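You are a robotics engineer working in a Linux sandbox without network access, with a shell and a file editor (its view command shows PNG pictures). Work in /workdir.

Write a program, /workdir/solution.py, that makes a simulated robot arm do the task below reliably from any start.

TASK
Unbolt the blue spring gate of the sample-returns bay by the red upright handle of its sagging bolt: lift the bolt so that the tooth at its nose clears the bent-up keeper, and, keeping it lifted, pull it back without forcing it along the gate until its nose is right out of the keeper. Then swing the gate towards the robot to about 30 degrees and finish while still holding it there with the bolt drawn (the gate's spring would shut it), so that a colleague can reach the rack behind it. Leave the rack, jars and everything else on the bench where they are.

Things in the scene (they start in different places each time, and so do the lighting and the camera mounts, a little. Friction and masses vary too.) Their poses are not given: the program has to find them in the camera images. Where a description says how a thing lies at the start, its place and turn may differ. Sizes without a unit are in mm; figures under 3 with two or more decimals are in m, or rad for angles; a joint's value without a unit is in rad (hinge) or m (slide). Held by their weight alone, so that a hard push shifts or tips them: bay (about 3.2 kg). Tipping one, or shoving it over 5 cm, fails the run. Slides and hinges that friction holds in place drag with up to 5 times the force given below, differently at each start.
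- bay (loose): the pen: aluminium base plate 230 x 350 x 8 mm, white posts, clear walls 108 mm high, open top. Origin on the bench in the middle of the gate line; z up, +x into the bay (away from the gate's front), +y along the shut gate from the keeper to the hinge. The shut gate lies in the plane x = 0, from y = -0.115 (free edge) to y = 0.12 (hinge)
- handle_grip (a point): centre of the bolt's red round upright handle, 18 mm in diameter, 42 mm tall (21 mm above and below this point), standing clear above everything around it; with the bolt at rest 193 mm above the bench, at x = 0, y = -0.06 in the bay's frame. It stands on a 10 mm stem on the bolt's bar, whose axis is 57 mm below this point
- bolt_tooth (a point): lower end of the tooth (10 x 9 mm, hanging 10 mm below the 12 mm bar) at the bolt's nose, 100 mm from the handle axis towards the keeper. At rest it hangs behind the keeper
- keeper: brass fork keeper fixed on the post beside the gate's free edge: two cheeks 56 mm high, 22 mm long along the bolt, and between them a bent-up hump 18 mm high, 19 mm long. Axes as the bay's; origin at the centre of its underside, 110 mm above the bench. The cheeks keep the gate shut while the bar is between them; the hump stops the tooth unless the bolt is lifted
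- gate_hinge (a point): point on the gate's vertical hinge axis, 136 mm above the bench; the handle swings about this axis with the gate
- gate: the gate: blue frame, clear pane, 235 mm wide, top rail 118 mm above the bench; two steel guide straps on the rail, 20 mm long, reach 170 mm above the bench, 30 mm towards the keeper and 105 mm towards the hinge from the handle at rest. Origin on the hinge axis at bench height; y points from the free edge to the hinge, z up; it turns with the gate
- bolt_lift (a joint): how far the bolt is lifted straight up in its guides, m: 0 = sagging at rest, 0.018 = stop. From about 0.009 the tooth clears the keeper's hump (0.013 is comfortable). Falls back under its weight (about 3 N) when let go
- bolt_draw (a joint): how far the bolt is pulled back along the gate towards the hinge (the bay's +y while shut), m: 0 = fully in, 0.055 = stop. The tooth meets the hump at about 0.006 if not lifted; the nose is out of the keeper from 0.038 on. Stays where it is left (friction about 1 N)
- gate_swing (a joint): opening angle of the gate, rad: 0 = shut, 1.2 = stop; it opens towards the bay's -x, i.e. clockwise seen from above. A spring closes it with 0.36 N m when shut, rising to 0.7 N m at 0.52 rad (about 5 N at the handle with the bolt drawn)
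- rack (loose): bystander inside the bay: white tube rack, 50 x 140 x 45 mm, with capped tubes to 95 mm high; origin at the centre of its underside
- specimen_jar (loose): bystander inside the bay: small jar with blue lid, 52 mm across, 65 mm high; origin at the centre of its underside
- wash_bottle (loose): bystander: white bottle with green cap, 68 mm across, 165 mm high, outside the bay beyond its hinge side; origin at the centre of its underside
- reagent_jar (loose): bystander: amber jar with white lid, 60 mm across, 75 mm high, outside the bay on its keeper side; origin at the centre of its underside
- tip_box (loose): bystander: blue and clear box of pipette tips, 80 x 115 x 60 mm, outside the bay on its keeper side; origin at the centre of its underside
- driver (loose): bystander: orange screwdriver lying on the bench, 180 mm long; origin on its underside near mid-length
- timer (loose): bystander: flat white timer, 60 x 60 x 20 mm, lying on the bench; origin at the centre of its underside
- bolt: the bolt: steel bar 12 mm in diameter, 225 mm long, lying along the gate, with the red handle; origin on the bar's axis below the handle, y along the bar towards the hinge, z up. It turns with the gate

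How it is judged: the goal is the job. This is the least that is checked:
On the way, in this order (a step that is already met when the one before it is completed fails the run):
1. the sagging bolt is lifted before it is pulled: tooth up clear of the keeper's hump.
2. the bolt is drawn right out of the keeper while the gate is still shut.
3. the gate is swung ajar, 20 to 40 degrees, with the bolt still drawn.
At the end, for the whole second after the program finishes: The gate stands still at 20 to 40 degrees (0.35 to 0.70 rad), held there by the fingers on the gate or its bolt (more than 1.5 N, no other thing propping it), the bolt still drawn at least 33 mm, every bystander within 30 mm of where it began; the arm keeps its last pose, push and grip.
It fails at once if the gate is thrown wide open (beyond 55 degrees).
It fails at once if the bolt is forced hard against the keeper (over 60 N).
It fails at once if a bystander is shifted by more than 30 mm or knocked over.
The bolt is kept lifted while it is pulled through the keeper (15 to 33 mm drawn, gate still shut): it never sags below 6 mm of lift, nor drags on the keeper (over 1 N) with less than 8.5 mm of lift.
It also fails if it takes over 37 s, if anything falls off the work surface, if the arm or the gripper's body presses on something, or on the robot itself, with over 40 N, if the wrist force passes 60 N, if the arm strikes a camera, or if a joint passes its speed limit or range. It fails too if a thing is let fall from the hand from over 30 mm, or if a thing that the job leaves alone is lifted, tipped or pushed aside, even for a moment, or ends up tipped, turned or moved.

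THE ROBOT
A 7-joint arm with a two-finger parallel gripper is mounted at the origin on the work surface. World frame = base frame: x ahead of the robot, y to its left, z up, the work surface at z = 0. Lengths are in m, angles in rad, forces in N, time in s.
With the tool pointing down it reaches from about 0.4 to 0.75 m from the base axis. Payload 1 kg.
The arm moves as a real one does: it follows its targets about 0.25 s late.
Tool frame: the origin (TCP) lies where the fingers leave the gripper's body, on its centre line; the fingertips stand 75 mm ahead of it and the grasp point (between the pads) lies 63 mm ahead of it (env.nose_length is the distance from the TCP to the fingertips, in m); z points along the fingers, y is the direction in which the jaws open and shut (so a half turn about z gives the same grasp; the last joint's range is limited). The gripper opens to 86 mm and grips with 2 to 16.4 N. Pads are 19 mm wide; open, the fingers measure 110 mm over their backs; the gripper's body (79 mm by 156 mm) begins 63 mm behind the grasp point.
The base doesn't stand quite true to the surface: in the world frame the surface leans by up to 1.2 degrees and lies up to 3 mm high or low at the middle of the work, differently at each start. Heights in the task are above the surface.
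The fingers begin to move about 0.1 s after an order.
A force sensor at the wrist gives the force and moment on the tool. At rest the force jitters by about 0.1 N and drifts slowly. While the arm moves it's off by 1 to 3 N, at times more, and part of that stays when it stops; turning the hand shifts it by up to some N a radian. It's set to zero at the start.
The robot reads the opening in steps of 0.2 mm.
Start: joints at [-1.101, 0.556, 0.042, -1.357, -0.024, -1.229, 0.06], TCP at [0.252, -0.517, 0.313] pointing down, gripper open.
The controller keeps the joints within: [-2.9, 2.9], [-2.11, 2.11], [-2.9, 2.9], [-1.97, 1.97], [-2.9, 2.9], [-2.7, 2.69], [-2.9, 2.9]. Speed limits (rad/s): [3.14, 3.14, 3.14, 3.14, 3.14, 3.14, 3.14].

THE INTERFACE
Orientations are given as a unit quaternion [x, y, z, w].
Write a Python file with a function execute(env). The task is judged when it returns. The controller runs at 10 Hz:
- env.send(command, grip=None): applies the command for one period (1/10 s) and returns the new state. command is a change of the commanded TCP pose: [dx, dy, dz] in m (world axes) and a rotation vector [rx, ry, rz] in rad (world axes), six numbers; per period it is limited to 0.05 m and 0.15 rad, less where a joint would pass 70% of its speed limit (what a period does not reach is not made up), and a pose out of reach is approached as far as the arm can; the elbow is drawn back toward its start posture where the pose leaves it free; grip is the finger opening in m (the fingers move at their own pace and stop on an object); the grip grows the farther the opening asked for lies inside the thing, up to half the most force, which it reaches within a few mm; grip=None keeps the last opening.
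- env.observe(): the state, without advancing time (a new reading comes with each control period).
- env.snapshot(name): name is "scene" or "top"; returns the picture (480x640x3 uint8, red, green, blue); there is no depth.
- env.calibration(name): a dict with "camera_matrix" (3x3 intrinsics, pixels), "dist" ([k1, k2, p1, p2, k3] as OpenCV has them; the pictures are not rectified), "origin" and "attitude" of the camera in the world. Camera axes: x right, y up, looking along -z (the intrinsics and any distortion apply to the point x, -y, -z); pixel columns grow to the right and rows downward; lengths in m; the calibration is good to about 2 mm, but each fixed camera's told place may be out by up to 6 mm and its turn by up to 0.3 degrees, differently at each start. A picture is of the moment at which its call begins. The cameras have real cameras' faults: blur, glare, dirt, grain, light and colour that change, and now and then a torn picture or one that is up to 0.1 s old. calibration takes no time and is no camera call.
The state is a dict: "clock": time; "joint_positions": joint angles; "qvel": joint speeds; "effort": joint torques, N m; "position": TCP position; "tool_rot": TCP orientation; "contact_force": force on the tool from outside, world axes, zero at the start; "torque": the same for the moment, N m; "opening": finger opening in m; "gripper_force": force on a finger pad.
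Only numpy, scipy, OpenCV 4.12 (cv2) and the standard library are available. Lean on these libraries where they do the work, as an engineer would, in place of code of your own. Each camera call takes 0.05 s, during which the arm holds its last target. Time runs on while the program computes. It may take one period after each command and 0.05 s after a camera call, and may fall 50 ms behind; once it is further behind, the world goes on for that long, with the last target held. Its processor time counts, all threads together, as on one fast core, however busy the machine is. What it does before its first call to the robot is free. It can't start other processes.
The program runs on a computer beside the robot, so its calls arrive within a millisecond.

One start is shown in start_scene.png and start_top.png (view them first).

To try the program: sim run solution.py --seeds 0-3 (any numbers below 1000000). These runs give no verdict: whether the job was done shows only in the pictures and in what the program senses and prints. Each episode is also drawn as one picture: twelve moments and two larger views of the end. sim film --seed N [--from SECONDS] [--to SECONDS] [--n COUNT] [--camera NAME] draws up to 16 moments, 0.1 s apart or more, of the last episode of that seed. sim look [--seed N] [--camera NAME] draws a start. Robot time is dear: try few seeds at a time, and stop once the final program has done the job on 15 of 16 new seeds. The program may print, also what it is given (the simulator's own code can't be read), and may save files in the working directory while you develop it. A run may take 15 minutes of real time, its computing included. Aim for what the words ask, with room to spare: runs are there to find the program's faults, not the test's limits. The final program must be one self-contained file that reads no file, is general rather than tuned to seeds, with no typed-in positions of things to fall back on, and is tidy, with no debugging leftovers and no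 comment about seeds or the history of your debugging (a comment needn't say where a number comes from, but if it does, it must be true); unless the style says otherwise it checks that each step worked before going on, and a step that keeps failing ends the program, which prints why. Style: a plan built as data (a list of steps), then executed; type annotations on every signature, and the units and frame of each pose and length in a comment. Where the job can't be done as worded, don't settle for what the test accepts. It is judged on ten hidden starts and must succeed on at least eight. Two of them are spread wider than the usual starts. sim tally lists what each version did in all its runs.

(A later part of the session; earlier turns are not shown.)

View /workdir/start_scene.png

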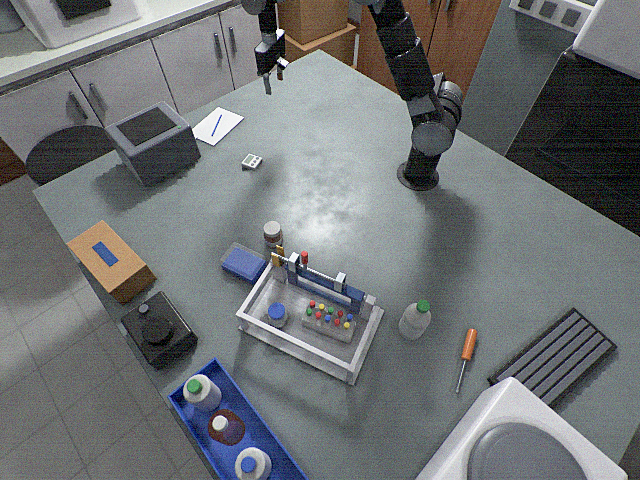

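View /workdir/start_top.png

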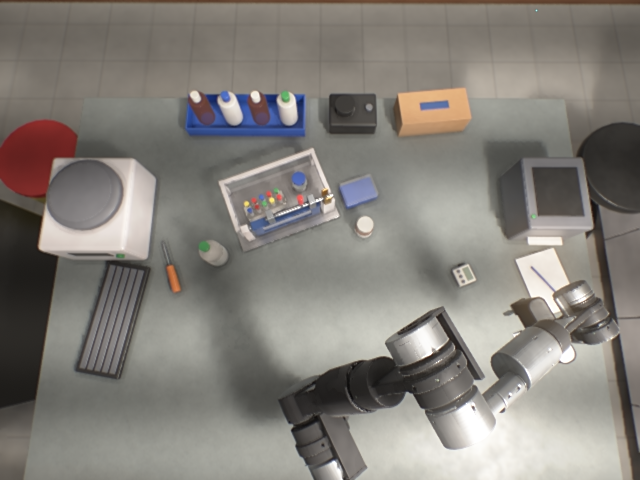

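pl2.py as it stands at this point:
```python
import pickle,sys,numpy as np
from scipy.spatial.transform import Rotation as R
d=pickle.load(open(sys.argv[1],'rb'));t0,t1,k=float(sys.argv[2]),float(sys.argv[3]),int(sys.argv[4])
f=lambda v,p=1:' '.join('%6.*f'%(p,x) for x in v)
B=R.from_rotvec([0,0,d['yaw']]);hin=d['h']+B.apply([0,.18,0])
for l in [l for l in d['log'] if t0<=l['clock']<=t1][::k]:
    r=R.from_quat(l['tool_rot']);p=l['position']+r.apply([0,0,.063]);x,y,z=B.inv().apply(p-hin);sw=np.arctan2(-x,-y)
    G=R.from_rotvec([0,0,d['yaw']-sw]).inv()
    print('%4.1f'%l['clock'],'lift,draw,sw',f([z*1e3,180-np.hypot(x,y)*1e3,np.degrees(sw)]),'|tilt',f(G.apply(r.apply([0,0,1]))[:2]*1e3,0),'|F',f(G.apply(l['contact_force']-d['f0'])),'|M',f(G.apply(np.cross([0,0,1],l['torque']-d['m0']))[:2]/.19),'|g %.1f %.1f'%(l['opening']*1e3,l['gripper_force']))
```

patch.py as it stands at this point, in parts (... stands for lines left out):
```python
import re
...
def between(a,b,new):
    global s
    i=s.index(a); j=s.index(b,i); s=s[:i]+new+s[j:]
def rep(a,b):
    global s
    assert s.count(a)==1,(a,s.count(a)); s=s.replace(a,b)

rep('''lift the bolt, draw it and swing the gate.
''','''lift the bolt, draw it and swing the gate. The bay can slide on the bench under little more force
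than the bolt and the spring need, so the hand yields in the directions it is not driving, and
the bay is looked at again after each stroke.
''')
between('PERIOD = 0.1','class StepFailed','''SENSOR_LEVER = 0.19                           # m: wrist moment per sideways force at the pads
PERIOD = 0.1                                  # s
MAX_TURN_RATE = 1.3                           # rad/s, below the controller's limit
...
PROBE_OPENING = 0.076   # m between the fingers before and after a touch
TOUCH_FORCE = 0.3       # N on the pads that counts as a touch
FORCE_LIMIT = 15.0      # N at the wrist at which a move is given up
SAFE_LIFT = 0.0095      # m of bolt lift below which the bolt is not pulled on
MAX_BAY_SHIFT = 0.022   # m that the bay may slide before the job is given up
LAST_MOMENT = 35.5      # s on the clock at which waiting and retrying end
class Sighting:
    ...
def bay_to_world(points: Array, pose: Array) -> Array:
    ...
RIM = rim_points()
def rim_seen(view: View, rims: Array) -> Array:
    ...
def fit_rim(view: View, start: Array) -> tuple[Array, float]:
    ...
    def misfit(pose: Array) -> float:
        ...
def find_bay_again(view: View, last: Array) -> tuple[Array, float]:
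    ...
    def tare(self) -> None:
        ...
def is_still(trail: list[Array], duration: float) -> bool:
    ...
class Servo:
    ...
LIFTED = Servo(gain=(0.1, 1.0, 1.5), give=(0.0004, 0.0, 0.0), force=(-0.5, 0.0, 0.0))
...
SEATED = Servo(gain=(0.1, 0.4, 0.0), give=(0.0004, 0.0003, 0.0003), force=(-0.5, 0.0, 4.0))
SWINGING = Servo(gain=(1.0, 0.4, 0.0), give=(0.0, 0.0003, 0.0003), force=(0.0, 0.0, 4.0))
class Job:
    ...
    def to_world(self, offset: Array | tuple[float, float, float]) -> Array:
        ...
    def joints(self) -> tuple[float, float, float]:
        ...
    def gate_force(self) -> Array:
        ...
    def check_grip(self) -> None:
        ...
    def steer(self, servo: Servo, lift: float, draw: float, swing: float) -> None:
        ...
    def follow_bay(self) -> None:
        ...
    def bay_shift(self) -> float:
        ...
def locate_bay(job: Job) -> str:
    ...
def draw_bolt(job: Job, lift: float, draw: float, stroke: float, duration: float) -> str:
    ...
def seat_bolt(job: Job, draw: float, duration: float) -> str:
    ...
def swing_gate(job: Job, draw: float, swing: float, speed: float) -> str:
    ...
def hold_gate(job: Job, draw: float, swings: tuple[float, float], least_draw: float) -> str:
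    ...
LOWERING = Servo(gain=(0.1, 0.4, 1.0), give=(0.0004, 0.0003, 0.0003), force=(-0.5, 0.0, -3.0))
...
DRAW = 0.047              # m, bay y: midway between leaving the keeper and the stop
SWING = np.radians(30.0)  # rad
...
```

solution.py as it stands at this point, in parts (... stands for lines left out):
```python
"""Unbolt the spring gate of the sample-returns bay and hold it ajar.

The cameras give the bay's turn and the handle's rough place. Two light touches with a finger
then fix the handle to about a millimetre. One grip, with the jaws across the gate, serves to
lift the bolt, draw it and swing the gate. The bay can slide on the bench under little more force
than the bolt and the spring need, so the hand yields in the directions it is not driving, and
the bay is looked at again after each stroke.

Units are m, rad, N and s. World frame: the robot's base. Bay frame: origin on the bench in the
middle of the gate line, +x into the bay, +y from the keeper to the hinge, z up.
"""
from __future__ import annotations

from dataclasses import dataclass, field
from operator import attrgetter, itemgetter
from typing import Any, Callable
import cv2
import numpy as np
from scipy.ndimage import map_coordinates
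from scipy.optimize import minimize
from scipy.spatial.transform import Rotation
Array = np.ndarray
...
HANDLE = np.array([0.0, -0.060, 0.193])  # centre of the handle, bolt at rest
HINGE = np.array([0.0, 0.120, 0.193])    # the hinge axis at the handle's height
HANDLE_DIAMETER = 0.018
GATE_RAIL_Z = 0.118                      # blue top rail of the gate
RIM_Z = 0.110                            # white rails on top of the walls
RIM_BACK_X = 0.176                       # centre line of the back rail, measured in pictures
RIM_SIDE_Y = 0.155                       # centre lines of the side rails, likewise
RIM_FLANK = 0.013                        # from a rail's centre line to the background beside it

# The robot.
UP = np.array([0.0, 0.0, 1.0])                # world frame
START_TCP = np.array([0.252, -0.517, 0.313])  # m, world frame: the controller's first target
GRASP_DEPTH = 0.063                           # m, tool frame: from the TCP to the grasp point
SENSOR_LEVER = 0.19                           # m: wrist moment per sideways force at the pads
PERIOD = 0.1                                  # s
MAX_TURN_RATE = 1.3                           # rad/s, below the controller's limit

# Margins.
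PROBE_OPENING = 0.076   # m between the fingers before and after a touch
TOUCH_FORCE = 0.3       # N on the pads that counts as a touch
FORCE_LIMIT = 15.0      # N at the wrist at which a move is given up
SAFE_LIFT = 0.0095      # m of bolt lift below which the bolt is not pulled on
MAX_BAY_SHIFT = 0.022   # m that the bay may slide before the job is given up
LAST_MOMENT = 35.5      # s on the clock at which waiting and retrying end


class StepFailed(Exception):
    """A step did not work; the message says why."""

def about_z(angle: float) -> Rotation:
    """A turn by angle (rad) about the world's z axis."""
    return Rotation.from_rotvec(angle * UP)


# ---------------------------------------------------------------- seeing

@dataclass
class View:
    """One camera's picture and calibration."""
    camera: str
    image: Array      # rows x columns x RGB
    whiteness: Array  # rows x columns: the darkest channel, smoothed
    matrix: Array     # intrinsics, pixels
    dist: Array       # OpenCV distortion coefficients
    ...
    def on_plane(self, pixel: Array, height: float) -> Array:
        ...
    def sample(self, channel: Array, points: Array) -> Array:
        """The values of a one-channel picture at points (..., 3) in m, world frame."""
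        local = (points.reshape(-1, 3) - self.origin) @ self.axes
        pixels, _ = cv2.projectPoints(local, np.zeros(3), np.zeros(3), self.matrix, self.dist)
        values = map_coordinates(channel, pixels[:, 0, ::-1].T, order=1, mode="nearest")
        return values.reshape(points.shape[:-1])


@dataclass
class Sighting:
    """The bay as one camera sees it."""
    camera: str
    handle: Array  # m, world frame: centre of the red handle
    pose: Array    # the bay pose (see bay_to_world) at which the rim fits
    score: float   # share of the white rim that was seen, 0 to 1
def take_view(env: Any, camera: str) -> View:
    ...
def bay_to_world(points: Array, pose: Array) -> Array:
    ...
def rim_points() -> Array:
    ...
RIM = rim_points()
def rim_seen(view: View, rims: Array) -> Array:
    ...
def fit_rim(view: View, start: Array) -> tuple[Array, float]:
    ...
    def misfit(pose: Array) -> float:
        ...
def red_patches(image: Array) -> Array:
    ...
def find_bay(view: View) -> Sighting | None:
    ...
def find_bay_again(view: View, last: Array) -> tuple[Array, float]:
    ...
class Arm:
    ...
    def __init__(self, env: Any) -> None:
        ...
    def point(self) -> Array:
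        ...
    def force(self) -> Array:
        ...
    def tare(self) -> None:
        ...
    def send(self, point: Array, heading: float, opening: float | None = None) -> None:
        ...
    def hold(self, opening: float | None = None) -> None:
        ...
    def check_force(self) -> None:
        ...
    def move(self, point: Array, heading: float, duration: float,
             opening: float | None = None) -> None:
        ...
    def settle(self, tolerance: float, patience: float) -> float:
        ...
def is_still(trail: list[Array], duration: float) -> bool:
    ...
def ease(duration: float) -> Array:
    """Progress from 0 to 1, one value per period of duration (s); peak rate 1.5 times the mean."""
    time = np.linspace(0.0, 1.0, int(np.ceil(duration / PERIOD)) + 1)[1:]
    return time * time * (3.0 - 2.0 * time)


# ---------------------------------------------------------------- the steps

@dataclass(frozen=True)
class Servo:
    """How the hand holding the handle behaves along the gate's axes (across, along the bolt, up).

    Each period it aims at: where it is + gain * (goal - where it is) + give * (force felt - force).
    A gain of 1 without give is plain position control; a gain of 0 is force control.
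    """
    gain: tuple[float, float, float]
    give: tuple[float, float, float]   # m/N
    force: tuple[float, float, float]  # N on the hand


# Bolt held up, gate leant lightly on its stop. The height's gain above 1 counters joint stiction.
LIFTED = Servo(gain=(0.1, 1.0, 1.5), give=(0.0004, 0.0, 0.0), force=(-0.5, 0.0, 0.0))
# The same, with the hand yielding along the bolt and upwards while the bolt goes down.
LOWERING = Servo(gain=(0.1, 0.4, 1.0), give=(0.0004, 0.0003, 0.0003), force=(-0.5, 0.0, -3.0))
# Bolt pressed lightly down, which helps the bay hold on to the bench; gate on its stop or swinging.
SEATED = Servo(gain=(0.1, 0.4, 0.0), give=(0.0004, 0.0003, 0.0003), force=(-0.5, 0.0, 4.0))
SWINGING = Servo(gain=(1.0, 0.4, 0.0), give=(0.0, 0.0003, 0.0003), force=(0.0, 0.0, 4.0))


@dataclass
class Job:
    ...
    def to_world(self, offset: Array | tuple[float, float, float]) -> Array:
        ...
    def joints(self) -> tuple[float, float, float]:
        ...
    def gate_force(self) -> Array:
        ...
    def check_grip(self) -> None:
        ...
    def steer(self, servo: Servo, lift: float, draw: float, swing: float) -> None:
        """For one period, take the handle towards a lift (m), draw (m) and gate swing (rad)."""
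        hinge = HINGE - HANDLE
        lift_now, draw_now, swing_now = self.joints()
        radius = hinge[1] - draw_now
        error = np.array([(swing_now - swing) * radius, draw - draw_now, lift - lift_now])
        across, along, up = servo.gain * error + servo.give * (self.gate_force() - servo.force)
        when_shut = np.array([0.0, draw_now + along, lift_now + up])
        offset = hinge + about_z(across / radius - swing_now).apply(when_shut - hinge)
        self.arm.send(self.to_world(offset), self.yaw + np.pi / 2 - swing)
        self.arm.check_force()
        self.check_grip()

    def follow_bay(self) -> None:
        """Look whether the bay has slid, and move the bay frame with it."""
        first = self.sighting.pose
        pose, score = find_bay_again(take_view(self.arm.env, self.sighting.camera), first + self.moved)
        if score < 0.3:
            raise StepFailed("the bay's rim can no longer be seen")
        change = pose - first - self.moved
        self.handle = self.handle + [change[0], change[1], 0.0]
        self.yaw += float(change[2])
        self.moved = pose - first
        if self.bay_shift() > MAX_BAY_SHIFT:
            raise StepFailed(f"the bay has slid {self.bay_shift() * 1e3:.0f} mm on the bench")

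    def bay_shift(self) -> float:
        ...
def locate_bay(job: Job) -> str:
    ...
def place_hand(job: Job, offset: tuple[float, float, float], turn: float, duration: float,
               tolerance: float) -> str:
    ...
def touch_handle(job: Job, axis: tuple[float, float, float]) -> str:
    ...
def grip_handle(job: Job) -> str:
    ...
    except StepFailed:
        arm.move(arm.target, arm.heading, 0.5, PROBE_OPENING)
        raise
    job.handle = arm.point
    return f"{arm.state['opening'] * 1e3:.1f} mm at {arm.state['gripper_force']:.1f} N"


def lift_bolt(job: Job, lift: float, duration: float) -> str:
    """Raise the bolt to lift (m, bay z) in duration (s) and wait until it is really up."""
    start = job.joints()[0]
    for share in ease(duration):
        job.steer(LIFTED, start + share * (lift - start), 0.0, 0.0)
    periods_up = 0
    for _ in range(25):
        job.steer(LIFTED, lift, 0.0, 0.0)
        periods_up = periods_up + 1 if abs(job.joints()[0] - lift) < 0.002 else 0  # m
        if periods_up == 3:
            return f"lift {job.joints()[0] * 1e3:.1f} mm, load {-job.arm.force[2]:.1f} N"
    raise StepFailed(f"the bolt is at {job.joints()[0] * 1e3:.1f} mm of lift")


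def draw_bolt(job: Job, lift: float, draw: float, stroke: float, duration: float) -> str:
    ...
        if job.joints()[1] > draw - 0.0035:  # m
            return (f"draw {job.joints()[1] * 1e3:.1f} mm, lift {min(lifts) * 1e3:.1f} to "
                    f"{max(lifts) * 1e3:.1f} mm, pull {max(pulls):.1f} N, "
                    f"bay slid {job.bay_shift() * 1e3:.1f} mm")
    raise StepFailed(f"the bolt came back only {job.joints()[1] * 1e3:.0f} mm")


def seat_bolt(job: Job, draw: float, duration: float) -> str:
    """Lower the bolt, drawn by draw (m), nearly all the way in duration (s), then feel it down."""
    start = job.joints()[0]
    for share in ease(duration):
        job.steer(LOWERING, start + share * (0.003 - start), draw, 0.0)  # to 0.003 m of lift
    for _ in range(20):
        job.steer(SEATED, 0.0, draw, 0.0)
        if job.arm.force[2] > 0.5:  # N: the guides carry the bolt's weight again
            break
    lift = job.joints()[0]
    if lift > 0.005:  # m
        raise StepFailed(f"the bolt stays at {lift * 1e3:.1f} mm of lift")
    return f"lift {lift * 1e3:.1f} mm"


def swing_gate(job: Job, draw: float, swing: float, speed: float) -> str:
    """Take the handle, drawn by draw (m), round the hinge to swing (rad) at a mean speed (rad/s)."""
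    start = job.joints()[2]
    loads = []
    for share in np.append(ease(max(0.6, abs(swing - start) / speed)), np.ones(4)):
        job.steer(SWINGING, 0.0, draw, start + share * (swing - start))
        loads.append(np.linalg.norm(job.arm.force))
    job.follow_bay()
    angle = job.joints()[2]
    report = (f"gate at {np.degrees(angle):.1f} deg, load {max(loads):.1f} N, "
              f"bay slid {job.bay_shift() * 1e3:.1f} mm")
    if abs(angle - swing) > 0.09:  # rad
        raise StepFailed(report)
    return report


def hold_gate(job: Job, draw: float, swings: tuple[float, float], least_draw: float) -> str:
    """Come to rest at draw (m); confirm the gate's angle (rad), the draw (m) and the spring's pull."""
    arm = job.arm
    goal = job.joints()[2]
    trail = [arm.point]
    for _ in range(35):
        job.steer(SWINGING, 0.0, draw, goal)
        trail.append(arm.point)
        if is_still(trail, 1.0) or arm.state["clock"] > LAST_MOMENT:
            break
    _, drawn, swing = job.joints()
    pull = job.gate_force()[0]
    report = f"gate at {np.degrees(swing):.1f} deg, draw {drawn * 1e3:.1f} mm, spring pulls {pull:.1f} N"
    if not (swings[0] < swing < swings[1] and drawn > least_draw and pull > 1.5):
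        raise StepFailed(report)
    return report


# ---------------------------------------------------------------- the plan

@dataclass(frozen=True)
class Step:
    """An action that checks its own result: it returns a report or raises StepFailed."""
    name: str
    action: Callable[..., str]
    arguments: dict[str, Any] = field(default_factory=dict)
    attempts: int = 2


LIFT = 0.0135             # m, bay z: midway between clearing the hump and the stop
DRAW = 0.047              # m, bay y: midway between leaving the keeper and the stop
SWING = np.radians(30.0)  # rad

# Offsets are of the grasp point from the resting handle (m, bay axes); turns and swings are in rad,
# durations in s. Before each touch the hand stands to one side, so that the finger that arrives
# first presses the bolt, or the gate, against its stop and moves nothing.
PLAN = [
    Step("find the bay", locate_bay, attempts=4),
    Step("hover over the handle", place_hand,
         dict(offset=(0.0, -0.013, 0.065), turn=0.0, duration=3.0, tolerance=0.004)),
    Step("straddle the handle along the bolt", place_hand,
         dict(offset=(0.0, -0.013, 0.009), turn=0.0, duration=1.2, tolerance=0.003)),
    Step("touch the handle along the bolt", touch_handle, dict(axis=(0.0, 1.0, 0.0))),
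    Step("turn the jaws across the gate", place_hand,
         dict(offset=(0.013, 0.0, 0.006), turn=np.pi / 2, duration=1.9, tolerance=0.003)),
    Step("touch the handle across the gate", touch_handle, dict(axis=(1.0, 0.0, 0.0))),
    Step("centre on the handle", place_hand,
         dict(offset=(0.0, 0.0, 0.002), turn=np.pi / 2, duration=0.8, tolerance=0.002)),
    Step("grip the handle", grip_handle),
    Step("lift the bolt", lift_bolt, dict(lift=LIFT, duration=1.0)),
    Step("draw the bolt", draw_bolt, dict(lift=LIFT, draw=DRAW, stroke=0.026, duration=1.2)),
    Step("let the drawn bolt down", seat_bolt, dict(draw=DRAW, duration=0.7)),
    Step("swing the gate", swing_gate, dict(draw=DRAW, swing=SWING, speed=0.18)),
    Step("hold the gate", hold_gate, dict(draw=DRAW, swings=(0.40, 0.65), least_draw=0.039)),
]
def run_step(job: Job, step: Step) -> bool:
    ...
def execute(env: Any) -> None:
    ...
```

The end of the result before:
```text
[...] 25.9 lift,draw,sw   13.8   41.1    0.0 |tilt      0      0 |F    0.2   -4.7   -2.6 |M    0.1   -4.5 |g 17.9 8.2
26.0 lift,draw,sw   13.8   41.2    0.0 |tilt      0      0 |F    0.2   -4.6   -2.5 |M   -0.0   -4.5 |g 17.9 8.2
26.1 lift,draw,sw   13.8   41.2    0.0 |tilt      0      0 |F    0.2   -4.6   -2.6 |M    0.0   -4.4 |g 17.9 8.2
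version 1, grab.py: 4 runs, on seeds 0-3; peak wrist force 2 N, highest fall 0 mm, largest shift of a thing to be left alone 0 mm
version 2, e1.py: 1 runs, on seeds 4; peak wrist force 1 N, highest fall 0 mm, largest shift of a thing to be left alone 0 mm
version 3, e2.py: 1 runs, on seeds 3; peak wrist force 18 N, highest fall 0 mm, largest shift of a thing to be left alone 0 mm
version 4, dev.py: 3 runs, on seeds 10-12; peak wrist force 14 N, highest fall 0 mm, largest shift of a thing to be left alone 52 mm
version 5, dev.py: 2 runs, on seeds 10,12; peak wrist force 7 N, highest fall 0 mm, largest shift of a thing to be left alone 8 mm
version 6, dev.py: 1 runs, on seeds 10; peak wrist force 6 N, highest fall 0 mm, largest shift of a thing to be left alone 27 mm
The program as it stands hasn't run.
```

```bash
cd /workdir; cat > a.py <<'E'
import pickle,glob,numpy as np
from solution import *
d=pickle.load(open(sorted(glob.glob('data/g_*'))[-1],'rb'))
c=d['cal']['scene'];ims=d['im']['scene']
class E:
    def __init__(s): s.i=-1
    def snapshot(s,n): s.i+=1; return ims[s.i]
    def calibration(s,n): return c
e=E();s=find_bay(take_view(e,'scene'));p=s.pose
import time
while e.i+1<len(ims):
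    t=time.process_time();q,sc=find_bay_again(take_view(e,'scene'),p)
    dp=about_z(-p[2]).apply([*(q-p)[:2],0]);w=q[2]-p[2]
    print((dp*1e3).round(1),np.degrees(w).round(2),round(sc,2),'centre in bay frame',(np.array([-dp[1]/w,dp[0]/w-.06])).round(3),time.process_time()-t);p=q
E
python3 a.py; python3 pl2.py data/g_1799222182429.pkl 18 22.5 1 2>/dev/null | head -3; python3 - <<'E'
import pickle,numpy as np
from scipy.spatial.transform import Rotation as R
d=pickle.load(open('/workdir/data/g_1799222182429.pkl','rb'));B=R.from_rotvec([0,0,d['yaw']]).inv()
m0=[l for l in d['log'] if l['clock']>15.95][0]['torque']
for l in d['log']:
  if 18.5<l['clock']<22.3:
    r=R.from_quat(l['tool_rot']);p=l['position']+r.apply([0,0,.063])
    print(round(l['clock'],1),(B.apply(p-d['h'])*1e3).round(1),(B.apply(np.cross([0,0,1],l['torque']-m0))/.19)[:2].round(2),(l['torque']-m0)[2].round(3))
E
```

```text
[-1.9  7.3  0. ] -1.58 0.97 centre in bay frame [0.267 0.011] 0.03290506000000004
[-1.4 11.3  0. ] -1.93 0.98 centre in bay frame [ 0.335 -0.02 ] 0.028175840000000063
[-1.9  8.   0. ] -1.68 0.95 centre in bay frame [0.273 0.006] 0.02727219000000014
[-1.3  6.   0. ] -1.29 0.95 centre in bay frame [ 0.265 -0.005] 0.027608190000000032
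18.6 [-0.4 -0.1 14.1] [1.83 0.46] -0.046
18.7 [-0.4 -0.  14.1] [1.89 0.52] -0.05
18.8 [-0.5 -0.1 14.2] [2.   0.39] -0.035
18.9 [-0.5 -0.  14.2] [ 2.08 -0.02] -0.066
19.0 [-0.6 -0.  14.3] [ 2.08 -0.56] -0.069
19.1 [-0.6 -0.  14.5] [ 1.73 -1.41] -0.067
19.2 [-0.5  0.  14.8] [ 1.7  -2.76] -0.063
19.3 [-0.5  0.1 14.9] [ 1.84 -4.28] -0.045
19.4 [-0.6  1.7 15. ] [ 1.62 -4.35] -0.057
19.5 [-1.5  4.5 15. ] [ 0.22 -4.07] -0.1
19.6 [-1.9  6.5 14.8] [ 0.   -4.44] -0.083
19.7 [-1.9  9.  15.1] [-0.81 -4.55] -0.109
19.8 [-1.8 11.9 14.4] [-1.2 -4.4] -0.101
19.9 [-1.7 14.2 13.6] [-1.57 -4.57] -0.077
20.0 [-1.6 16.6 13.3] [-1.92 -4.53] -0.081
20.1 [-1.5 19.1 13.3] [-2.18 -4.48] -0.072
20.2 [-1.4 21.4 13.3] [-2.54 -4.54] -0.053
20.3 [-1.4 23.8 13.4] [-2.68 -4.44] -0.072
20.4 [-1.3 26.1 13.4] [-2.87 -4.51] -0.073
20.5 [-1.3 28.4 13.4] [-2.86 -4.53] -0.038
20.6 [-1.2 30.7 13.4] [-2.73 -4.5 ] -0.072
20.7 [-1.2 32.8 13.4] [-2.75 -4.5 ] -0.073
20.8 [-1.1 34.9 13.4] [-2.77 -4.4 ] -0.067
20.9 [-1.1 36.8 13.4] [-2.74 -4.5 ] -0.062
21.0 [-1.  38.6 13.4] [-2.48 -4.5 ] -0.072
21.1 [-1.  40.3 13.4] [-2.46 -4.4 ] -0.062
21.2 [-1.  41.8 13.4] [-2.48 -4.47] -0.075
21.3 [-1.  43.  13.4] [-2.52 -4.51] -0.051
21.4 [-0.9 44.1 13.4] [-2.46 -4.38] -0.065
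21.5 [-0.9 45.  13.4] [-2.39 -4.37] -0.066
21.6 [-0.9 45.6 13.4] [-2.38 -4.37] -0.076
21.7 [-0.9 45.9 13.6] [-2.59 -4.4 ] -0.044
21.8 [-0.9 46.  13.6] [-2.61 -4.37] -0.084
21.9 [-0.9 46.1 13.6] [-2.7  -4.41] -0.06
22.2 [-0.9 46.3 13.6] [-2.69 -4.4 ] -0.056
```

```bash
cd /workdir; cat > e3tail.py <<'E'

def execute(env):
    global MAX_BAY_SHIFT
    MAX_BAY_SHIFT=1
    job=Job(Arm(env)); a=job.arm
    for step in PLAN[:8]: run_step(job,step)
    for i in range(8): job.steer(LIFTED,.004*min(1,i/4),0,0)
    for fx in(1.0,-1,-2,-3,-4,-5,-3,-1.5,0):
        sv=Servo((0,1,1.5),(.0006,0,0),(fx,0,0)); d0=job.joints()[1]; F=[]
        for i in range(16):
            job.steer(sv,.004,d0+.002+i*(.0005 if fx!=1 else .0008),0); F.append([*job.gate_force(),*about_z(-job.yaw).apply(a.state['contact_force']-a.force_zero)[:2]])
        m=job.moved.copy(); job.follow_bay(); dm=job.moved-m
        print(fx,np.mean(F[8:],0).round(2),np.std(F[8:],0)[:2].round(2),(about_z(-job.yaw).apply([*dm[:2],0])*1e3)[:2].round(1),np.degrees(dm[2]).round(2),np.round(job.joints(),4))
E
cat solution.py e3tail.py > e3.py; sim run e3.py --seeds 10
```

```text
seed 10: ran (34.55 s)
  peaks (forces smoothed over 0.04 s; joint_speed as a share of its limit): {'wrist_N': 6.34, 'joint_speed': 0.35}
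  printed:
     0.0 s  find the bay: handle at [ 0.578 -0.208  0.193], bay turned -24.3 deg, seen by 2 of 2 cameras
     4.0 s  hover over the handle: 0.6 mm from the target
     6.4 s  straddle the handle along the bolt: 1.8 mm from the target
     8.8 s  touch the handle along the bolt: the handle lies -1.7 mm from where it was seen
    12.2 s  turn the jaws across the gate: 0.8 mm from the target
    14.5 s  touch the handle across the gate: the handle lies +0.9 mm from where it was seen
    15.9 s  centre on the handle: 0.7 mm from the target
    16.7 s  grip the handle: 17.9 mm at 8.2 N
    1.0 [-0.59 -4.68 -2.43 -0.79 -5.05] [0.46 0.18] [-1.2  8.2] -1.22 [0.0038 0.0035 0.0027]
    -1 [-0.59 -4.73 -2.26 -0.83 -4.97] [0.68 0.16] [-2.9  9.1] -2.22 [ 0.0045  0.0022 -0.0029]
    -2 [-1.29 -4.61 -2.42 -1.09 -4.82] [0.08 0.06] [-0.3  6.1] -1.05 [ 0.0043  0.0032 -0.0016]
    -3 [-1.87 -4.58 -2.57 -1.69 -4.78] [0.09 0.07] [0.7 8. ] -1.24 [ 0.0042  0.0032 -0.0017]
    -4 [-2.58 -4.39 -2.62 -2.53 -4.63] [0.16 0.11] [1.4 7. ] -1.16 [ 0.0042  0.0032 -0.0017]
    -5 [-3.   -4.31 -2.16 -3.05 -4.33] [0.13 0.09] [2.9 7.4] -0.91 [ 0.0042  0.0036 -0.0006]
    -3 [-1.98 -4.57 -2.74 -2.   -4.74] [0.09 0.1 ] [0.4 8.1] -1.27 [ 0.0043  0.0032 -0.0044]
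    -1.5 [-0.96 -4.65 -2.52 -1.13 -4.73] [0.08 0.16] [0.4 5.8] -0.6 [ 0.0043  0.0047 -0.0014]
    0 [-0.61 -5.44 -2.23 -0.74 -5.93] [0.12 0.11] [-1.9  5.5] -1.22 [ 0.0046  0.0046 -0.0069]
seed 10 drawn, picture: /workdir/pics/film_13_10.png
1 run
```

```bash
cd /workdir; cat > patch2.py <<'E'
exec(open('patch.py').read().split("rep('''lift the bolt")[0])
rep('''than the bolt and the spring need, so the hand yields in the directions it is not driving, and
the bay is looked at again after each stroke.''','''than the bolt and the spring need. So the bolt is drawn in a brisk stroke, which the bay's inertia
resists, the hand presses down while it swings the gate, and the bay is looked at after each stroke.''')
rep('MAX_BAY_SHIFT = 0.022   # m that the bay may slide before the job is given up','MAX_BAY_SHIFT = 0.025   # m that the bay may have slid for another stroke to be made')
rep('''SAFE_LIFT = 0.0095      # m of bolt lift below which the bolt is not pulled on''','''CLEAR_LIFT = 0.009      # m of bolt lift from which the tooth clears the hump''')
rep('''PERIOD = 0.1                                  # s
''','''PERIOD = 0.1                                  # s
LEAD = 0.12                                   # s: aiming this far ahead offsets part of the arm's lag
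''')
between('    gain: tuple[float, float, float]','@dataclass\nclass Job','''    gain: tuple[float, float, float]
    give: tuple[float, float, float]   # m/N
    force: tuple[float, float, float]  # N on the hand
    twist: float = 0.0                 # rad: turn of the hand about z, relative to the gate


# Bolt held up, gate leant lightly on its stop. The height's gain above 1 counters joint stiction;
# the twist counters the turn that pulling on the bolt gives the bay.
LIFTED = Servo(gain=(0.5, 1.0, 1.5), give=(0.0004, 0.0, 0.0), force=(-1.5, 0.0, 0.0), twist=0.03)
# Bolt on its way down, with the hand ready to yield when it lands.
LOWERING = Servo(gain=(0.5, 0.4, 1.0), give=(0.0004, 0.0003, 0.0003), force=(-0.5, 0.0, -3.0))
# Bolt pressed down, which helps the bay hold on to the bench; the hand yields along the bolt.
PRESSED = Servo(gain=(1.0, 0.4, 0.15), give=(0.0, 0.0003, 0.0003), force=(0.0, 0.0, 6.0))


''')
rep("self.yaw + np.pi / 2 - swing)","self.yaw + np.pi / 2 - swing + servo.twist)")
rep('''        if self.bay_shift() > MAX_BAY_SHIFT:
            raise StepFailed(f"the bay has slid {self.bay_shift() * 1e3:.0f} mm on the bench")

''','''
    def check_bay(self) -> None:
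        """Fail if the bay has slid so far that it should not be pulled on again."""
        if self.bay_shift() > MAX_BAY_SHIFT:
            raise StepFailed(f"the bay has slid {self.bay_shift() * 1e3:.0f} mm on the bench")

''')
between('def lift_bolt','def seat_bolt','''def wait_until_lifted(job: Job, lift: float, draw: float) -> None:
    """Hold the bolt at draw (m, bay y) until it has stayed close to lift (m, bay z) for a moment."""
    periods_up = 0
    for _ in range(25):
        job.steer(LIFTED, lift, draw, 0.0)
        periods_up = periods_up + 1 if abs(job.joints()[0] - lift) < 0.002 else 0  # m
        if periods_up == 3:
            return
    raise StepFailed(f"the bolt is at {job.joints()[0] * 1e3:.1f} mm of lift")


def lift_bolt(job: Job, lift: float, duration: float) -> str:
    """Raise the bolt to lift (m, bay z) in duration (s) and wait until it is really up."""
    start = job.joints()[0]
    for share in ease(duration):
        job.steer(LIFTED, start + share * (lift - start), 0.0, 0.0)
    wait_until_lifted(job, lift, 0.0)
    return f"lift {job.joints()[0] * 1e3:.1f} mm, load {-job.arm.force[2]:.1f} N"


def draw_bolt(job: Job, lift: float, draw: float, least_draw: float, duration: float) -> str:
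    """Pull the bolt back to draw in one stroke of duration (s), holding it at lift (m, bay y and z).

    The stroke has worked if, allowing for any slide of the bay, it came back by least_draw (m).
    """
    job.check_bay()
    start = job.joints()[1]
    wait_until_lifted(job, lift, start)
    shares = np.append(ease(duration), np.ones(4))
    lifts, pulls = [], []
    for share in shares + np.diff(shares, prepend=0.0) * LEAD / PERIOD:
        job.steer(LIFTED, lift, start + share * (draw - start), 0.0)
        lifts.append(job.joints()[0])
        pulls.append(-job.gate_force()[1])
        if lifts[-1] < CLEAR_LIFT:
            raise StepFailed(f"the bolt sagged to {lifts[-1] * 1e3:.1f} mm of lift")
    job.follow_bay()
    drawn = job.joints()[1]
    report = (f"draw {drawn * 1e3:.1f} mm, lift {min(lifts) * 1e3:.1f} to {max(lifts) * 1e3:.1f} mm, "
              f"pull {max(pulls):.1f} N, bay slid {job.bay_shift() * 1e3:.1f} mm")
    if drawn < least_draw:
        raise StepFailed(report)
    return report


''')
rep("job.steer(SEATED, 0.0, draw, 0.0)","job.steer(PRESSED, 0.0, draw, 0.0)")
s=s.replace('SWINGING','PRESSED')
rep('''    start = job.joints()[2]
    loads = []''','''    job.check_bay()
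    start = job.joints()[2]
    loads = []''')
rep('''dict(lift=LIFT, draw=DRAW, stroke=0.026, duration=1.2)),''','''
         dict(lift=LIFT, draw=DRAW, least_draw=0.042, duration=0.6), attempts=4),''')
rep('draw_bolt, \n','draw_bolt,\n')
open('solution.py','w').write(s)
E
python3 patch2.py; cat solution.py devtail.py > dev.py; sim run dev.py --seeds 10;  python3 pl2.py $(ls data/g_* | tail -1) 17.5 37 1; sim tally | tail -2
```

```text
seed 10: ran (32.25 s, 0.05 s of it while the program computed)
  peaks (forces smoothed over 0.04 s; joint_speed as a share of its limit): {'wrist_N': 9.94, 'joint_speed': 0.35}
  printed:
     0.0 s  find the bay: handle at [ 0.578 -0.208  0.193], bay turned -24.3 deg, seen by 2 of 2 cameras
     4.0 s  hover over the handle: 0.6 mm from the target
     6.5 s  straddle the handle along the bolt: 1.8 mm from the target
     8.8 s  touch the handle along the bolt: the handle lies -1.7 mm from where it was seen
    12.2 s  turn the jaws across the gate: 0.8 mm from the target
    14.6 s  touch the handle across the gate: the handle lies +0.9 mm from where it was seen
    15.9 s  centre on the handle: 0.7 mm from the target
    16.8 s  grip the handle: 17.9 mm at 8.2 N
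    18.1 s  lift the bolt: lift 14.5 mm, load 2.9 N
    draw the bolt: attempt 1 failed: draw 36.1 mm, lift 13.2 to 16.6 mm, pull 5.3 N, bay slid 11.1 mm
    draw the bolt: attempt 2 failed: draw 38.6 mm, lift 13.5 to 13.8 mm, pull 4.9 N, bay slid 19.8 mm
    22.2 s  draw the bolt: draw 45.2 mm, lift 13.7 to 13.8 mm, pull 4.9 N, bay slid 20.8 mm
    24.1 s  let the drawn bolt down: lift 0.1 mm
    27.4 s  swing the gate: gate at 26.6 deg, load 11.0 N, bay slid 20.9 mm
    29.9 s  hold the gate: gate at 24.1 deg, draw 47.9 mm, spring pulls 4.3 N
    1799222608504
seed 10 drawn, picture: /workdir/pics/film_14_10.png
1 run
17.6 lift,draw,sw    8.1  -20.9   -1.1 |tilt     -5     -1 |F    1.3    1.0   -3.6 |M    1.5    0.5 |g 17.6 8.2
17.6 lift,draw,sw   11.6  -20.8   -1.1 |tilt     -3     -1 |F    0.4   -0.2   -3.1 |M    0.9    0.1 |g 17.6 8.2
17.8 lift,draw,sw   13.7  -20.9   -1.2 |tilt     -2     -1 |F    1.0   -0.4   -2.4 |M    0.7    0.0 |g 17.6 8.2
17.9 lift,draw,sw   14.5  -20.9   -1.2 |tilt     -2     -1 |F    0.8    0.4   -3.1 |M    0.4    0.0 |g 17.9 8.2
17.9 lift,draw,sw   14.5  -20.9   -1.2 |tilt     -2     -1 |F    0.8    0.3   -2.9 |M    0.5    0.1 |g 17.9 8.2
18.1 lift,draw,sw   14.5  -20.9   -1.2 |tilt     -2     -1 |F    1.0   -0.0   -2.9 |M    0.5   -0.2 |g 17.9 8.2
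18.1 lift,draw,sw   14.4  -20.8   -1.2 |tilt     -1     -0 |F    0.2   -0.6   -2.9 |M   -0.1   -0.7 |g 17.9 8.2
18.2 lift,draw,sw   14.3  -20.8   -1.2 |tilt     -1      1 |F   -0.3   -0.7   -2.7 |M   -0.6   -0.8 |g 17.9 8.2
18.4 lift,draw,sw   14.3  -20.8   -1.2 |tilt     -0      2 |F   -0.6    0.2   -2.7 |M   -0.8   -0.1 |g 17.9 8.2
18.4 lift,draw,sw   14.3  -20.8   -1.2 |tilt      0      2 |F   -0.9    0.2   -2.7 |M   -1.0    0.1 |g 17.9 8.2
18.6 lift,draw,sw   14.4  -20.8   -1.2 |tilt      1     -2 |F   -0.3   -2.5   -3.5 |M   -0.5   -2.0 |g 17.9 8.2
18.6 lift,draw,sw   15.0  -19.0   -1.1 |tilt      3     -7 |F    0.6   -6.4   -3.6 |M    0.4   -5.3 |g 17.9 8.2
18.8 lift,draw,sw   15.2   -7.1   -0.9 |tilt      4     -5 |F    0.1   -4.1   -4.4 |M    0.4   -4.8 |g 17.9 8.3
18.9 lift,draw,sw   16.6    5.7   -0.6 |tilt      5     -4 |F   -0.1   -4.0   -3.7 |M   -0.4   -4.6 |g 17.9 8.2
18.9 lift,draw,sw   15.7   15.6   -0.4 |tilt      4     -4 |F    0.1   -5.0   -1.9 |M   -0.5   -4.6 |g 17.9 8.2
19.1 lift,draw,sw   14.2   23.7   -0.2 |tilt      2     -2 |F   -0.5   -3.2   -2.2 |M   -0.1   -4.1 |g 17.9 8.2
19.1 lift,draw,sw   13.4   26.4   -0.1 |tilt      1     -1 |F   -0.4   -3.2   -2.9 |M   -0.3   -3.3 |g 17.9 8.2
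19.2 lift,draw,sw   13.2   26.4   -0.1 |tilt      1     -1 |F   -0.1   -3.4   -2.8 |M   -0.1   -3.3 |g 17.9 8.2
19.4 lift,draw,sw   13.4   26.4   -0.1 |tilt      0     -1 |F   -0.5   -3.1   -2.8 |M   -0.3   -3.0 |g 17.9 8.2
19.6 lift,draw,sw   13.8   26.4   -0.1 |tilt     -0     -1 |F   -0.4   -3.5   -2.9 |M   -0.3   -3.4 |g 17.9 8.2
19.7 lift,draw,sw   14.0   26.4   -0.1 |tilt     -0     -0 |F   -0.5   -3.7   -2.6 |M   -0.5   -4.0 |g 17.9 8.2
19.8 lift,draw,sw   13.8   26.7   -0.1 |tilt     -1      0 |F   -1.3   -5.0   -2.0 |M   -0.6   -4.7 |g 17.9 8.2
19.9 lift,draw,sw   13.5   27.0   -0.1 |tilt     -1      1 |F   -0.6   -4.5   -2.6 |M   -0.3   -4.4 |g 17.9 8.2
20.0 lift,draw,sw   13.5   27.2   -0.1 |tilt     -1      0 |F   -0.4   -5.3   -2.7 |M   -0.3   -4.3 |g 17.9 8.2
20.1 lift,draw,sw   13.6   27.9   -0.1 |tilt     -1     -1 |F   -0.9   -5.0   -3.4 |M   -0.5   -4.9 |g 17.9 8.2
20.2 lift,draw,sw   13.6   30.5   -0.1 |tilt     -0     -0 |F   -0.4   -5.2   -2.4 |M   -0.6   -4.8 |g 17.9 8.2
20.3 lift,draw,sw   13.7   33.8   -0.1 |tilt      0      0 |F   -0.6   -4.2   -3.1 |M   -0.5   -4.5 |g 17.9 8.2
20.4 lift,draw,sw   13.8   36.1   -0.1 |tilt      0      0 |F   -0.4   -4.5   -2.9 |M   -0.4   -4.4 |g 17.9 8.2
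20.5 lift,draw,sw   13.8   37.4   -0.0 |tilt      0      0 |F    0.1   -4.4   -2.2 |M   -0.3   -4.3 |g 17.9 8.2
20.6 lift,draw,sw   13.8   37.6   -0.0 |tilt      0      0 |F   -0.5   -4.5   -2.3 |M   -0.4   -4.2 |g 17.9 8.2
20.7 lift,draw,sw   13.8   37.6   -0.0 |tilt      0      0 |F   -0.4   -4.5   -2.1 |M   -0.4   -4.4 |g 17.9 8.2
20.8 lift,draw,sw   13.8   37.6   -0.0 |tilt      0      0 |F   -0.4   -4.5   -2.2 |M   -0.3   -4.2 |g 17.9 8.2
21.1 lift,draw,sw   13.7   37.6   -0.0 |tilt      0      0 |F   -0.5   -4.1   -2.0 |M   -0.4   -4.0 |g 17.9 8.2
21.1 lift,draw,sw   13.7   37.6   -0.0 |tilt     -0      1 |F   -0.8   -3.5   -2.2 |M   -0.5   -3.7 |g 17.9 8.2
21.2 lift,draw,sw   13.7   37.6   -0.0 |tilt     -0      0 |F   -0.8   -4.3   -2.1 |M   -0.6   -4.0 |g 17.9 8.2
21.4 lift,draw,sw   13.7   37.6   -0.0 |tilt     -1      0 |F   -0.8   -4.0   -2.3 |M   -0.8   -3.9 |g 17.9 8.2
21.4 lift,draw,sw   13.7   37.6   -0.0 |tilt     -1     -0 |F   -0.8   -3.9   -2.6 |M   -0.7   -4.1 |g 17.9 8.2
21.6 lift,draw,sw   13.7   37.9   -0.0 |tilt     -1     -1 |F   -0.6   -4.9   -2.8 |M   -0.7   -4.8 |g 17.9 8.2
21.6 lift,draw,sw   13.7   39.9   -0.0 |tilt     -1     -1 |F   -1.5   -5.1   -2.8 |M   -0.7   -4.9 |g 17.9 8.2
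21.8 lift,draw,sw   13.8   42.3   -0.0 |tilt     -0     -1 |F   -0.7   -4.4   -3.4 |M   -0.7   -4.7 |g 17.9 8.2
21.9 lift,draw,sw   13.8   44.0   -0.0 |tilt     -0     -1 |F   -0.5   -4.7   -2.9 |M   -0.8   -4.6 |g 17.9 8.2
21.9 lift,draw,sw   13.8   45.0   -0.0 |tilt     -0     -1 |F   -0.3   -4.9   -2.7 |M   -0.8   -4.7 |g 17.9 8.2
22.1 lift,draw,sw   13.8   45.2   -0.0 |tilt     -0     -1 |F   -0.7   -4.8   -2.9 |M   -0.9   -4.4 |g 17.9 8.2
22.1 lift,draw,sw   13.8   45.2   -0.0 |tilt     -0     -1 |F   -0.7   -4.8   -2.8 |M   -0.9   -4.4 |g 17.9 8.2
22.2 lift,draw,sw   13.8   45.2   -0.0 |tilt     -0     -1 |F   -0.6   -4.8   -2.8 |M   -0.9   -4.5 |g 17.9 8.2
22.5 lift,draw,sw   13.8   45.4   -0.0 |tilt     -0     -0 |F   -0.4   -4.9   -2.5 |M   -0.9   -4.7 |g 17.9 8.2
22.6 lift,draw,sw   13.8   45.7   -0.0 |tilt     -0      0 |F   -0.7   -4.6   -2.5 |M   -0.9   -4.5 |g 17.9 8.2
22.7 lift,draw,sw   13.8   45.8   -0.0 |tilt      0     -0 |F   -0.3   -4.8   -2.8 |M   -0.8   -4.4 |g 17.9 8.2
22.8 lift,draw,sw   13.5   46.5   -0.0 |tilt      0      2 |F   -1.7   -4.7   -2.0 |M   -2.0   -4.6 |g 17.9 8.2
22.9 lift,draw,sw   11.7   47.1   -0.1 |tilt      0      3 |F   -2.9   -4.0   -2.1 |M   -2.6   -4.0 |g 17.9 8.2
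23.0 lift,draw,sw    9.3   47.4   -0.1 |tilt      1      3 |F   -1.9   -3.2   -2.0 |M   -1.9   -3.7 |g 17.9 8.2
23.1 lift,draw,sw    7.2   47.4   -0.1 |tilt      2      3 |F   -1.1   -3.1   -1.8 |M   -1.5   -3.3 |g 17.9 8.2
23.2 lift,draw,sw    5.7   47.4   -0.0 |tilt      2      3 |F   -0.7   -2.6   -2.4 |M   -1.2   -2.8 |g 17.9 8.2
23.3 lift,draw,sw    4.9   47.4   -0.0 |tilt      2      3 |F   -0.5   -2.6   -2.2 |M   -1.0   -2.6 |g 17.9 8.2
23.4 lift,draw,sw    4.2   47.4   -0.0 |tilt      1      3 |F   -0.9   -2.7   -2.3 |M   -1.0   -2.6 |g 17.9 8.2
23.5 lift,draw,sw    3.3   47.4   -0.0 |tilt      1      3 |F   -0.8   -2.3   -2.1 |M   -0.7   -2.5 |g 17.9 8.2
23.6 lift,draw,sw    2.5   47.4   -0.0 |tilt      1      3 |F   -0.3   -2.3   -2.0 |M   -0.6   -2.5 |g 17.9 8.2
23.7 lift,draw,sw    1.8   47.4   -0.0 |tilt      1      3 |F   -0.3   -1.6   -2.3 |M   -0.4   -2.5 |g 17.9 8.2
23.8 lift,draw,sw    1.1   47.4   -0.0 |tilt      1      2 |F   -0.3   -1.6   -2.4 |M   -0.5   -2.1 |g 17.9 8.2
23.9 lift,draw,sw    0.4   47.4    0.0 |tilt      1      2 |F    0.1   -1.3   -2.3 |M   -0.4   -1.9 |g 17.9 8.2
24.0 lift,draw,sw    0.2   47.4   -0.0 |tilt      1      1 |F   -0.6   -1.4   -0.8 |M   -0.7   -1.8 |g 17.9 8.2
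24.1 lift,draw,sw    0.1   47.4   -0.0 |tilt      1      1 |F   -1.1   -1.4    1.4 |M   -1.3   -1.6 |g 17.9 8.2
24.2 lift,draw,sw    0.1   47.4   -0.0 |tilt      1      1 |F   -1.7   -1.2    2.8 |M   -1.8   -1.4 |g 17.9 8.2
24.3 lift,draw,sw    0.1   47.4   -0.0 |tilt      2      1 |F   -1.4   -1.1    3.9 |M   -1.9   -1.5 |g 17.9 8.2
24.4 lift,draw,sw    0.0   47.4   -0.0 |tilt      2      1 |F   -1.5   -0.4    5.0 |M   -1.8   -0.6 |g 17.9 8.2
24.5 lift,draw,sw    0.0   47.4   -0.0 |tilt      3      1 |F   -1.2    0.4    6.9 |M   -1.6    0.5 |g 17.9 8.2
24.6 lift,draw,sw   -0.1   47.4   -0.0 |tilt      5      0 |F   -0.9    1.3    8.7 |M   -1.1    0.6 |g 17.9 8.2
24.7 lift,draw,sw   -0.1   47.4    0.0 |tilt      7     -1 |F   -0.1    0.9   11.0 |M   -0.2    0.7 |g 17.9 8.2
24.8 lift,draw,sw   -0.1   47.6    0.1 |tilt     10     -0 |F    2.1    1.6    9.2 |M    1.9    0.6 |g 17.9 8.2
24.9 lift,draw,sw   -0.1   47.6    0.8 |tilt     11     -0 |F    2.9    1.5    7.4 |M    2.3    0.8 |g 17.9 8.2
25.0 lift,draw,sw   -0.1   47.6    1.8 |tilt     10     -1 |F    2.6    1.0    7.6 |M    2.6    0.6 |g 17.9 8.2
25.1 lift,draw,sw   -0.1   47.6    2.9 |tilt     11     -1 |F    2.8    1.3    6.9 |M    2.5    0.6 |g 17.9 8.2
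25.2 lift,draw,sw   -0.0   47.6    4.0 |tilt     11     -1 |F    1.6    0.2    7.0 |M    2.4    0.6 |g 17.9 8.2
25.3 lift,draw,sw    0.0   47.7    5.3 |tilt     12     -1 |F    3.1    0.9    7.0 |M    2.4    0.5 |g 17.9 8.2
25.4 lift,draw,sw    0.1   47.6    6.6 |tilt     12     -0 |F    2.7    0.3    7.8 |M    2.6    0.5 |g 17.9 8.2
25.5 lift,draw,sw    0.1   47.7    8.0 |tilt     13     -0 |F    3.2    0.1    8.9 |M    2.9    0.3 |g 17.9 8.2
25.6 lift,draw,sw    0.1   47.7    9.4 |tilt     13     -0 |F    4.0    0.2    7.3 |M    2.8    0.4 |g 17.9 8.2
25.7 lift,draw,sw    0.2   47.7   10.9 |tilt     13     -0 |F    2.0   -0.2    7.1 |M    3.0    0.4 |g 17.9 8.2
25.8 lift,draw,sw    0.2   47.7   12.4 |tilt     13      0 |F    3.2    0.4    7.8 |M    3.0    0.3 |g 17.9 8.2
25.9 lift,draw,sw    0.3   47.7   13.9 |tilt     13      0 |F    4.0    0.1    7.1 |M    3.1    0.3 |g 17.9 8.2
26.0 lift,draw,sw    0.3   47.8   15.3 |tilt     13      0 |F    3.8    0.9    6.8 |M    3.4    0.3 |g 17.9 8.2
26.1 lift,draw,sw    0.4   47.8   16.7 |tilt     14      0 |F    4.0    0.7    6.7 |M    3.3    0.3 |g 17.9 8.2
26.2 lift,draw,sw    0.4   47.8   18.1 |tilt     14      1 |F    3.7    0.4    7.3 |M    3.4    0.3 |g 17.9 8.2
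26.3 lift,draw,sw    0.4   47.8   19.4 |tilt     14      1 |F    4.1   -0.2    6.6 |M    3.6    0.3 |g 17.9 8.2
26.4 lift,draw,sw    0.5   47.9   20.7 |tilt     14      1 |F    4.1    0.2    7.1 |M    3.7    0.3 |g 17.9 8.2
26.5 lift,draw,sw    0.5   47.9   21.9 |tilt     14      1 |F    4.0    0.0    7.0 |M    3.7    0.2 |g 17.9 8.2
26.6 lift,draw,sw    0.6   47.9   22.9 |tilt     14      1 |F    4.6    0.8    6.1 |M    3.7    0.3 |g 17.9 8.2
26.7 lift,draw,sw    0.6   47.9   23.9 |tilt     14      1 |F    4.7    0.2    6.7 |M    3.9    0.3 |g 17.9 8.2
26.8 lift,draw,sw    0.6   47.9   24.7 |tilt     14      1 |F    4.3    0.3    6.5 |M    3.9    0.2 |g 17.9 8.2
26.9 lift,draw,sw    0.6   48.0   25.4 |tilt     15      1 |F    4.4   -0.1    6.1 |M    3.9    0.3 |g 17.9 8.2
27.0 lift,draw,sw    0.6   48.0   25.9 |tilt     15      1 |F    3.9   -0.3    6.2 |M    4.0    0.2 |g 17.9 8.2
27.1 lift,draw,sw    0.7   48.0   26.3 |tilt     15      2 |F    4.1   -0.0    6.0 |M    3.8    0.5 |g 17.9 8.2
27.2 lift,draw,sw    0.6   48.0   26.4 |tilt     15      3 |F    4.1    1.1    6.3 |M    3.9    0.9 |g 17.9 8.2
27.3 lift,draw,sw    0.7   48.0   26.5 |tilt     15      3 |F    4.0    1.5    5.9 |M    3.9    1.2 |g 17.9 8.2
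27.4 lift,draw,sw    0.7   48.0   26.6 |tilt     15      3 |F    3.9    1.3    5.0 |M    3.8    1.5 |g 17.9 8.2
27.6 lift,draw,sw    0.7   48.0   26.8 |tilt     14      2 |F    4.1    0.3    5.8 |M    4.1    0.5 |g 17.9 8.2
27.8 lift,draw,sw    0.6   48.0   26.5 |tilt     14      3 |F    3.8    0.1    7.8 |M    3.6    0.5 |g 17.9 8.2
27.9 lift,draw,sw    0.6   48.0   25.5 |tilt     16      4 |F    4.4    1.1    6.1 |M    4.2    1.4 |g 17.9 8.2
27.9 lift,draw,sw    0.6   48.0   25.2 |tilt     14      4 |F    4.2    1.2    4.3 |M    4.1    1.6 |g 17.9 8.2
28.1 lift,draw,sw    0.7   47.9   25.1 |tilt     13      4 |F    4.5    1.4    4.1 |M    4.5    1.7 |g 17.9 8.1
28.1 lift,draw,sw    0.7   48.0   25.0 |tilt     13      4 |F    4.7    1.3    4.9 |M    4.5    1.6 |g 17.9 8.1
28.2 lift,draw,sw    0.7   47.9   24.9 |tilt     13      4 |F    4.4    1.4    5.3 |M    4.6    1.5 |g 17.9 8.1
28.4 lift,draw,sw    0.6   47.9   24.8 |tilt     13      4 |F    4.4    1.2    5.3 |M    4.5    1.4 |g 17.9 8.1
28.4 lift,draw,sw    0.6   47.9   24.7 |tilt     13      4 |F    4.3    1.3    5.8 |M    4.5    1.4 |g 17.9 8.1
28.6 lift,draw,sw    0.6   47.9   24.7 |tilt     13      3 |F    4.3    1.3    6.1 |M    4.5    1.2 |g 17.9 8.1
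28.6 lift,draw,sw    0.6   47.9   24.6 |tilt     13      3 |F    4.0    1.2    6.1 |M    4.5    1.2 |g 17.9 8.1
28.8 lift,draw,sw    0.6   48.0   24.5 |tilt     13      3 |F    4.1    0.8    6.3 |M    4.4    1.1 |g 17.9 8.1
28.9 lift,draw,sw    0.6   48.0   24.5 |tilt     13      3 |F    4.1    0.9    6.5 |M    4.5    1.0 |g 17.9 8.1
28.9 lift,draw,sw    0.6   48.0   24.4 |tilt     13      3 |F    3.9    0.8    6.7 |M    4.4    0.9 |g 17.9 8.1
29.1 lift,draw,sw    0.6   48.0   24.4 |tilt     14      3 |F    4.1    0.8    6.7 |M    4.4    0.8 |g 17.9 8.1
29.1 lift,draw,sw    0.6   48.0   24.3 |tilt     14      3 |F    4.0    0.6    7.2 |M    4.2    0.9 |g 17.9 8.2
29.2 lift,draw,sw    0.6   48.0   24.3 |tilt     13      3 |F    4.0    0.5    7.4 |M    4.3    0.7 |g 17.9 8.1
29.4 lift,draw,sw    0.6   47.9   24.3 |tilt     13      2 |F    4.0    0.4    7.5 |M    4.2    0.8 |g 17.9 8.1
29.4 lift,draw,sw    0.6   48.0   24.2 |tilt     13      2 |F    4.0    0.5    7.7 |M    4.2    0.7 |g 17.9 8.1
29.6 lift,draw,sw    0.6   48.0   24.2 |tilt     13      2 |F    3.8    0.3    8.0 |M    4.3    0.6 |g 17.9 8.1
29.6 lift,draw,sw    0.6   47.9   24.2 |tilt     13      2 |F    3.8    0.2    8.1 |M    4.2    0.6 |g 17.9 8.1
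29.8 lift,draw,sw    0.6   48.0   24.1 |tilt     13      2 |F    4.0    0.1    8.2 |M    4.2    0.6 |g 17.9 8.1
29.9 lift,draw,sw    0.6   48.0   24.1 |tilt     13      2 |F    4.2    0.2    6.7 |M    4.3    0.5 |g 17.9 8.1
29.9 lift,draw,sw    0.6   47.9   24.1 |tilt     13      2 |F    4.0    0.1    6.5 |M    4.3    0.6 |g 17.9 8.1
30.1 lift,draw,sw    0.6   48.0   24.1 |tilt     13      2 |F    4.1    0.0    6.6 |M    4.1    0.6 |g 17.9 8.1
30.1 lift,draw,sw    0.6   48.0   24.1 |tilt     13      2 |F    3.9    0.0    6.5 |M    4.2    0.4 |g 17.9 8.1
30.2 lift,draw,sw    0.6   48.0   24.1 |tilt     13      2 |F    4.0    0.0    6.4 |M    4.1    0.3 |g 17.9 8.1
30.4 lift,draw,sw    0.6   48.0   24.1 |tilt     13      2 |F    3.9   -0.2    6.4 |M    4.1    0.3 |g 17.9 8.1
30.4 lift,draw,sw    0.6   48.0   24.1 |tilt     13      2 |F    3.9   -0.2    6.3 |M    4.1    0.2 |g 17.9 8.1
30.6 lift,draw,sw    0.6   48.0   24.1 |tilt     13      2 |F    3.9   -0.2    6.1 |M    4.0    0.3 |g 17.9 8.1
30.6 lift,draw,sw    0.6   48.0   24.1 |tilt     13      2 |F    3.9   -0.2    6.1 |M    4.0    0.1 |g 17.9 8.1
30.8 lift,draw,sw    0.6   48.0   24.1 |tilt     13      2 |F    3.9   -0.3    6.0 |M    4.0    0.1 |g 17.9 8.1
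30.9 lift,draw,sw    0.6   48.0   24.1 |tilt     13      2 |F    3.8   -0.4    6.1 |M    3.9    0.0 |g 17.9 8.1
30.9 lift,draw,sw    0.6   48.0   24.0 |tilt     13      2 |F    3.7   -0.4    5.8 |M    4.0    0.1 |g 17.9 8.1
version 8, dev.py: 1 runs, on seeds 10; peak wrist force 10 N, highest fall 0 mm, largest shift of a thing to be left alone 17 mm
The program as it stands hasn't run.
```

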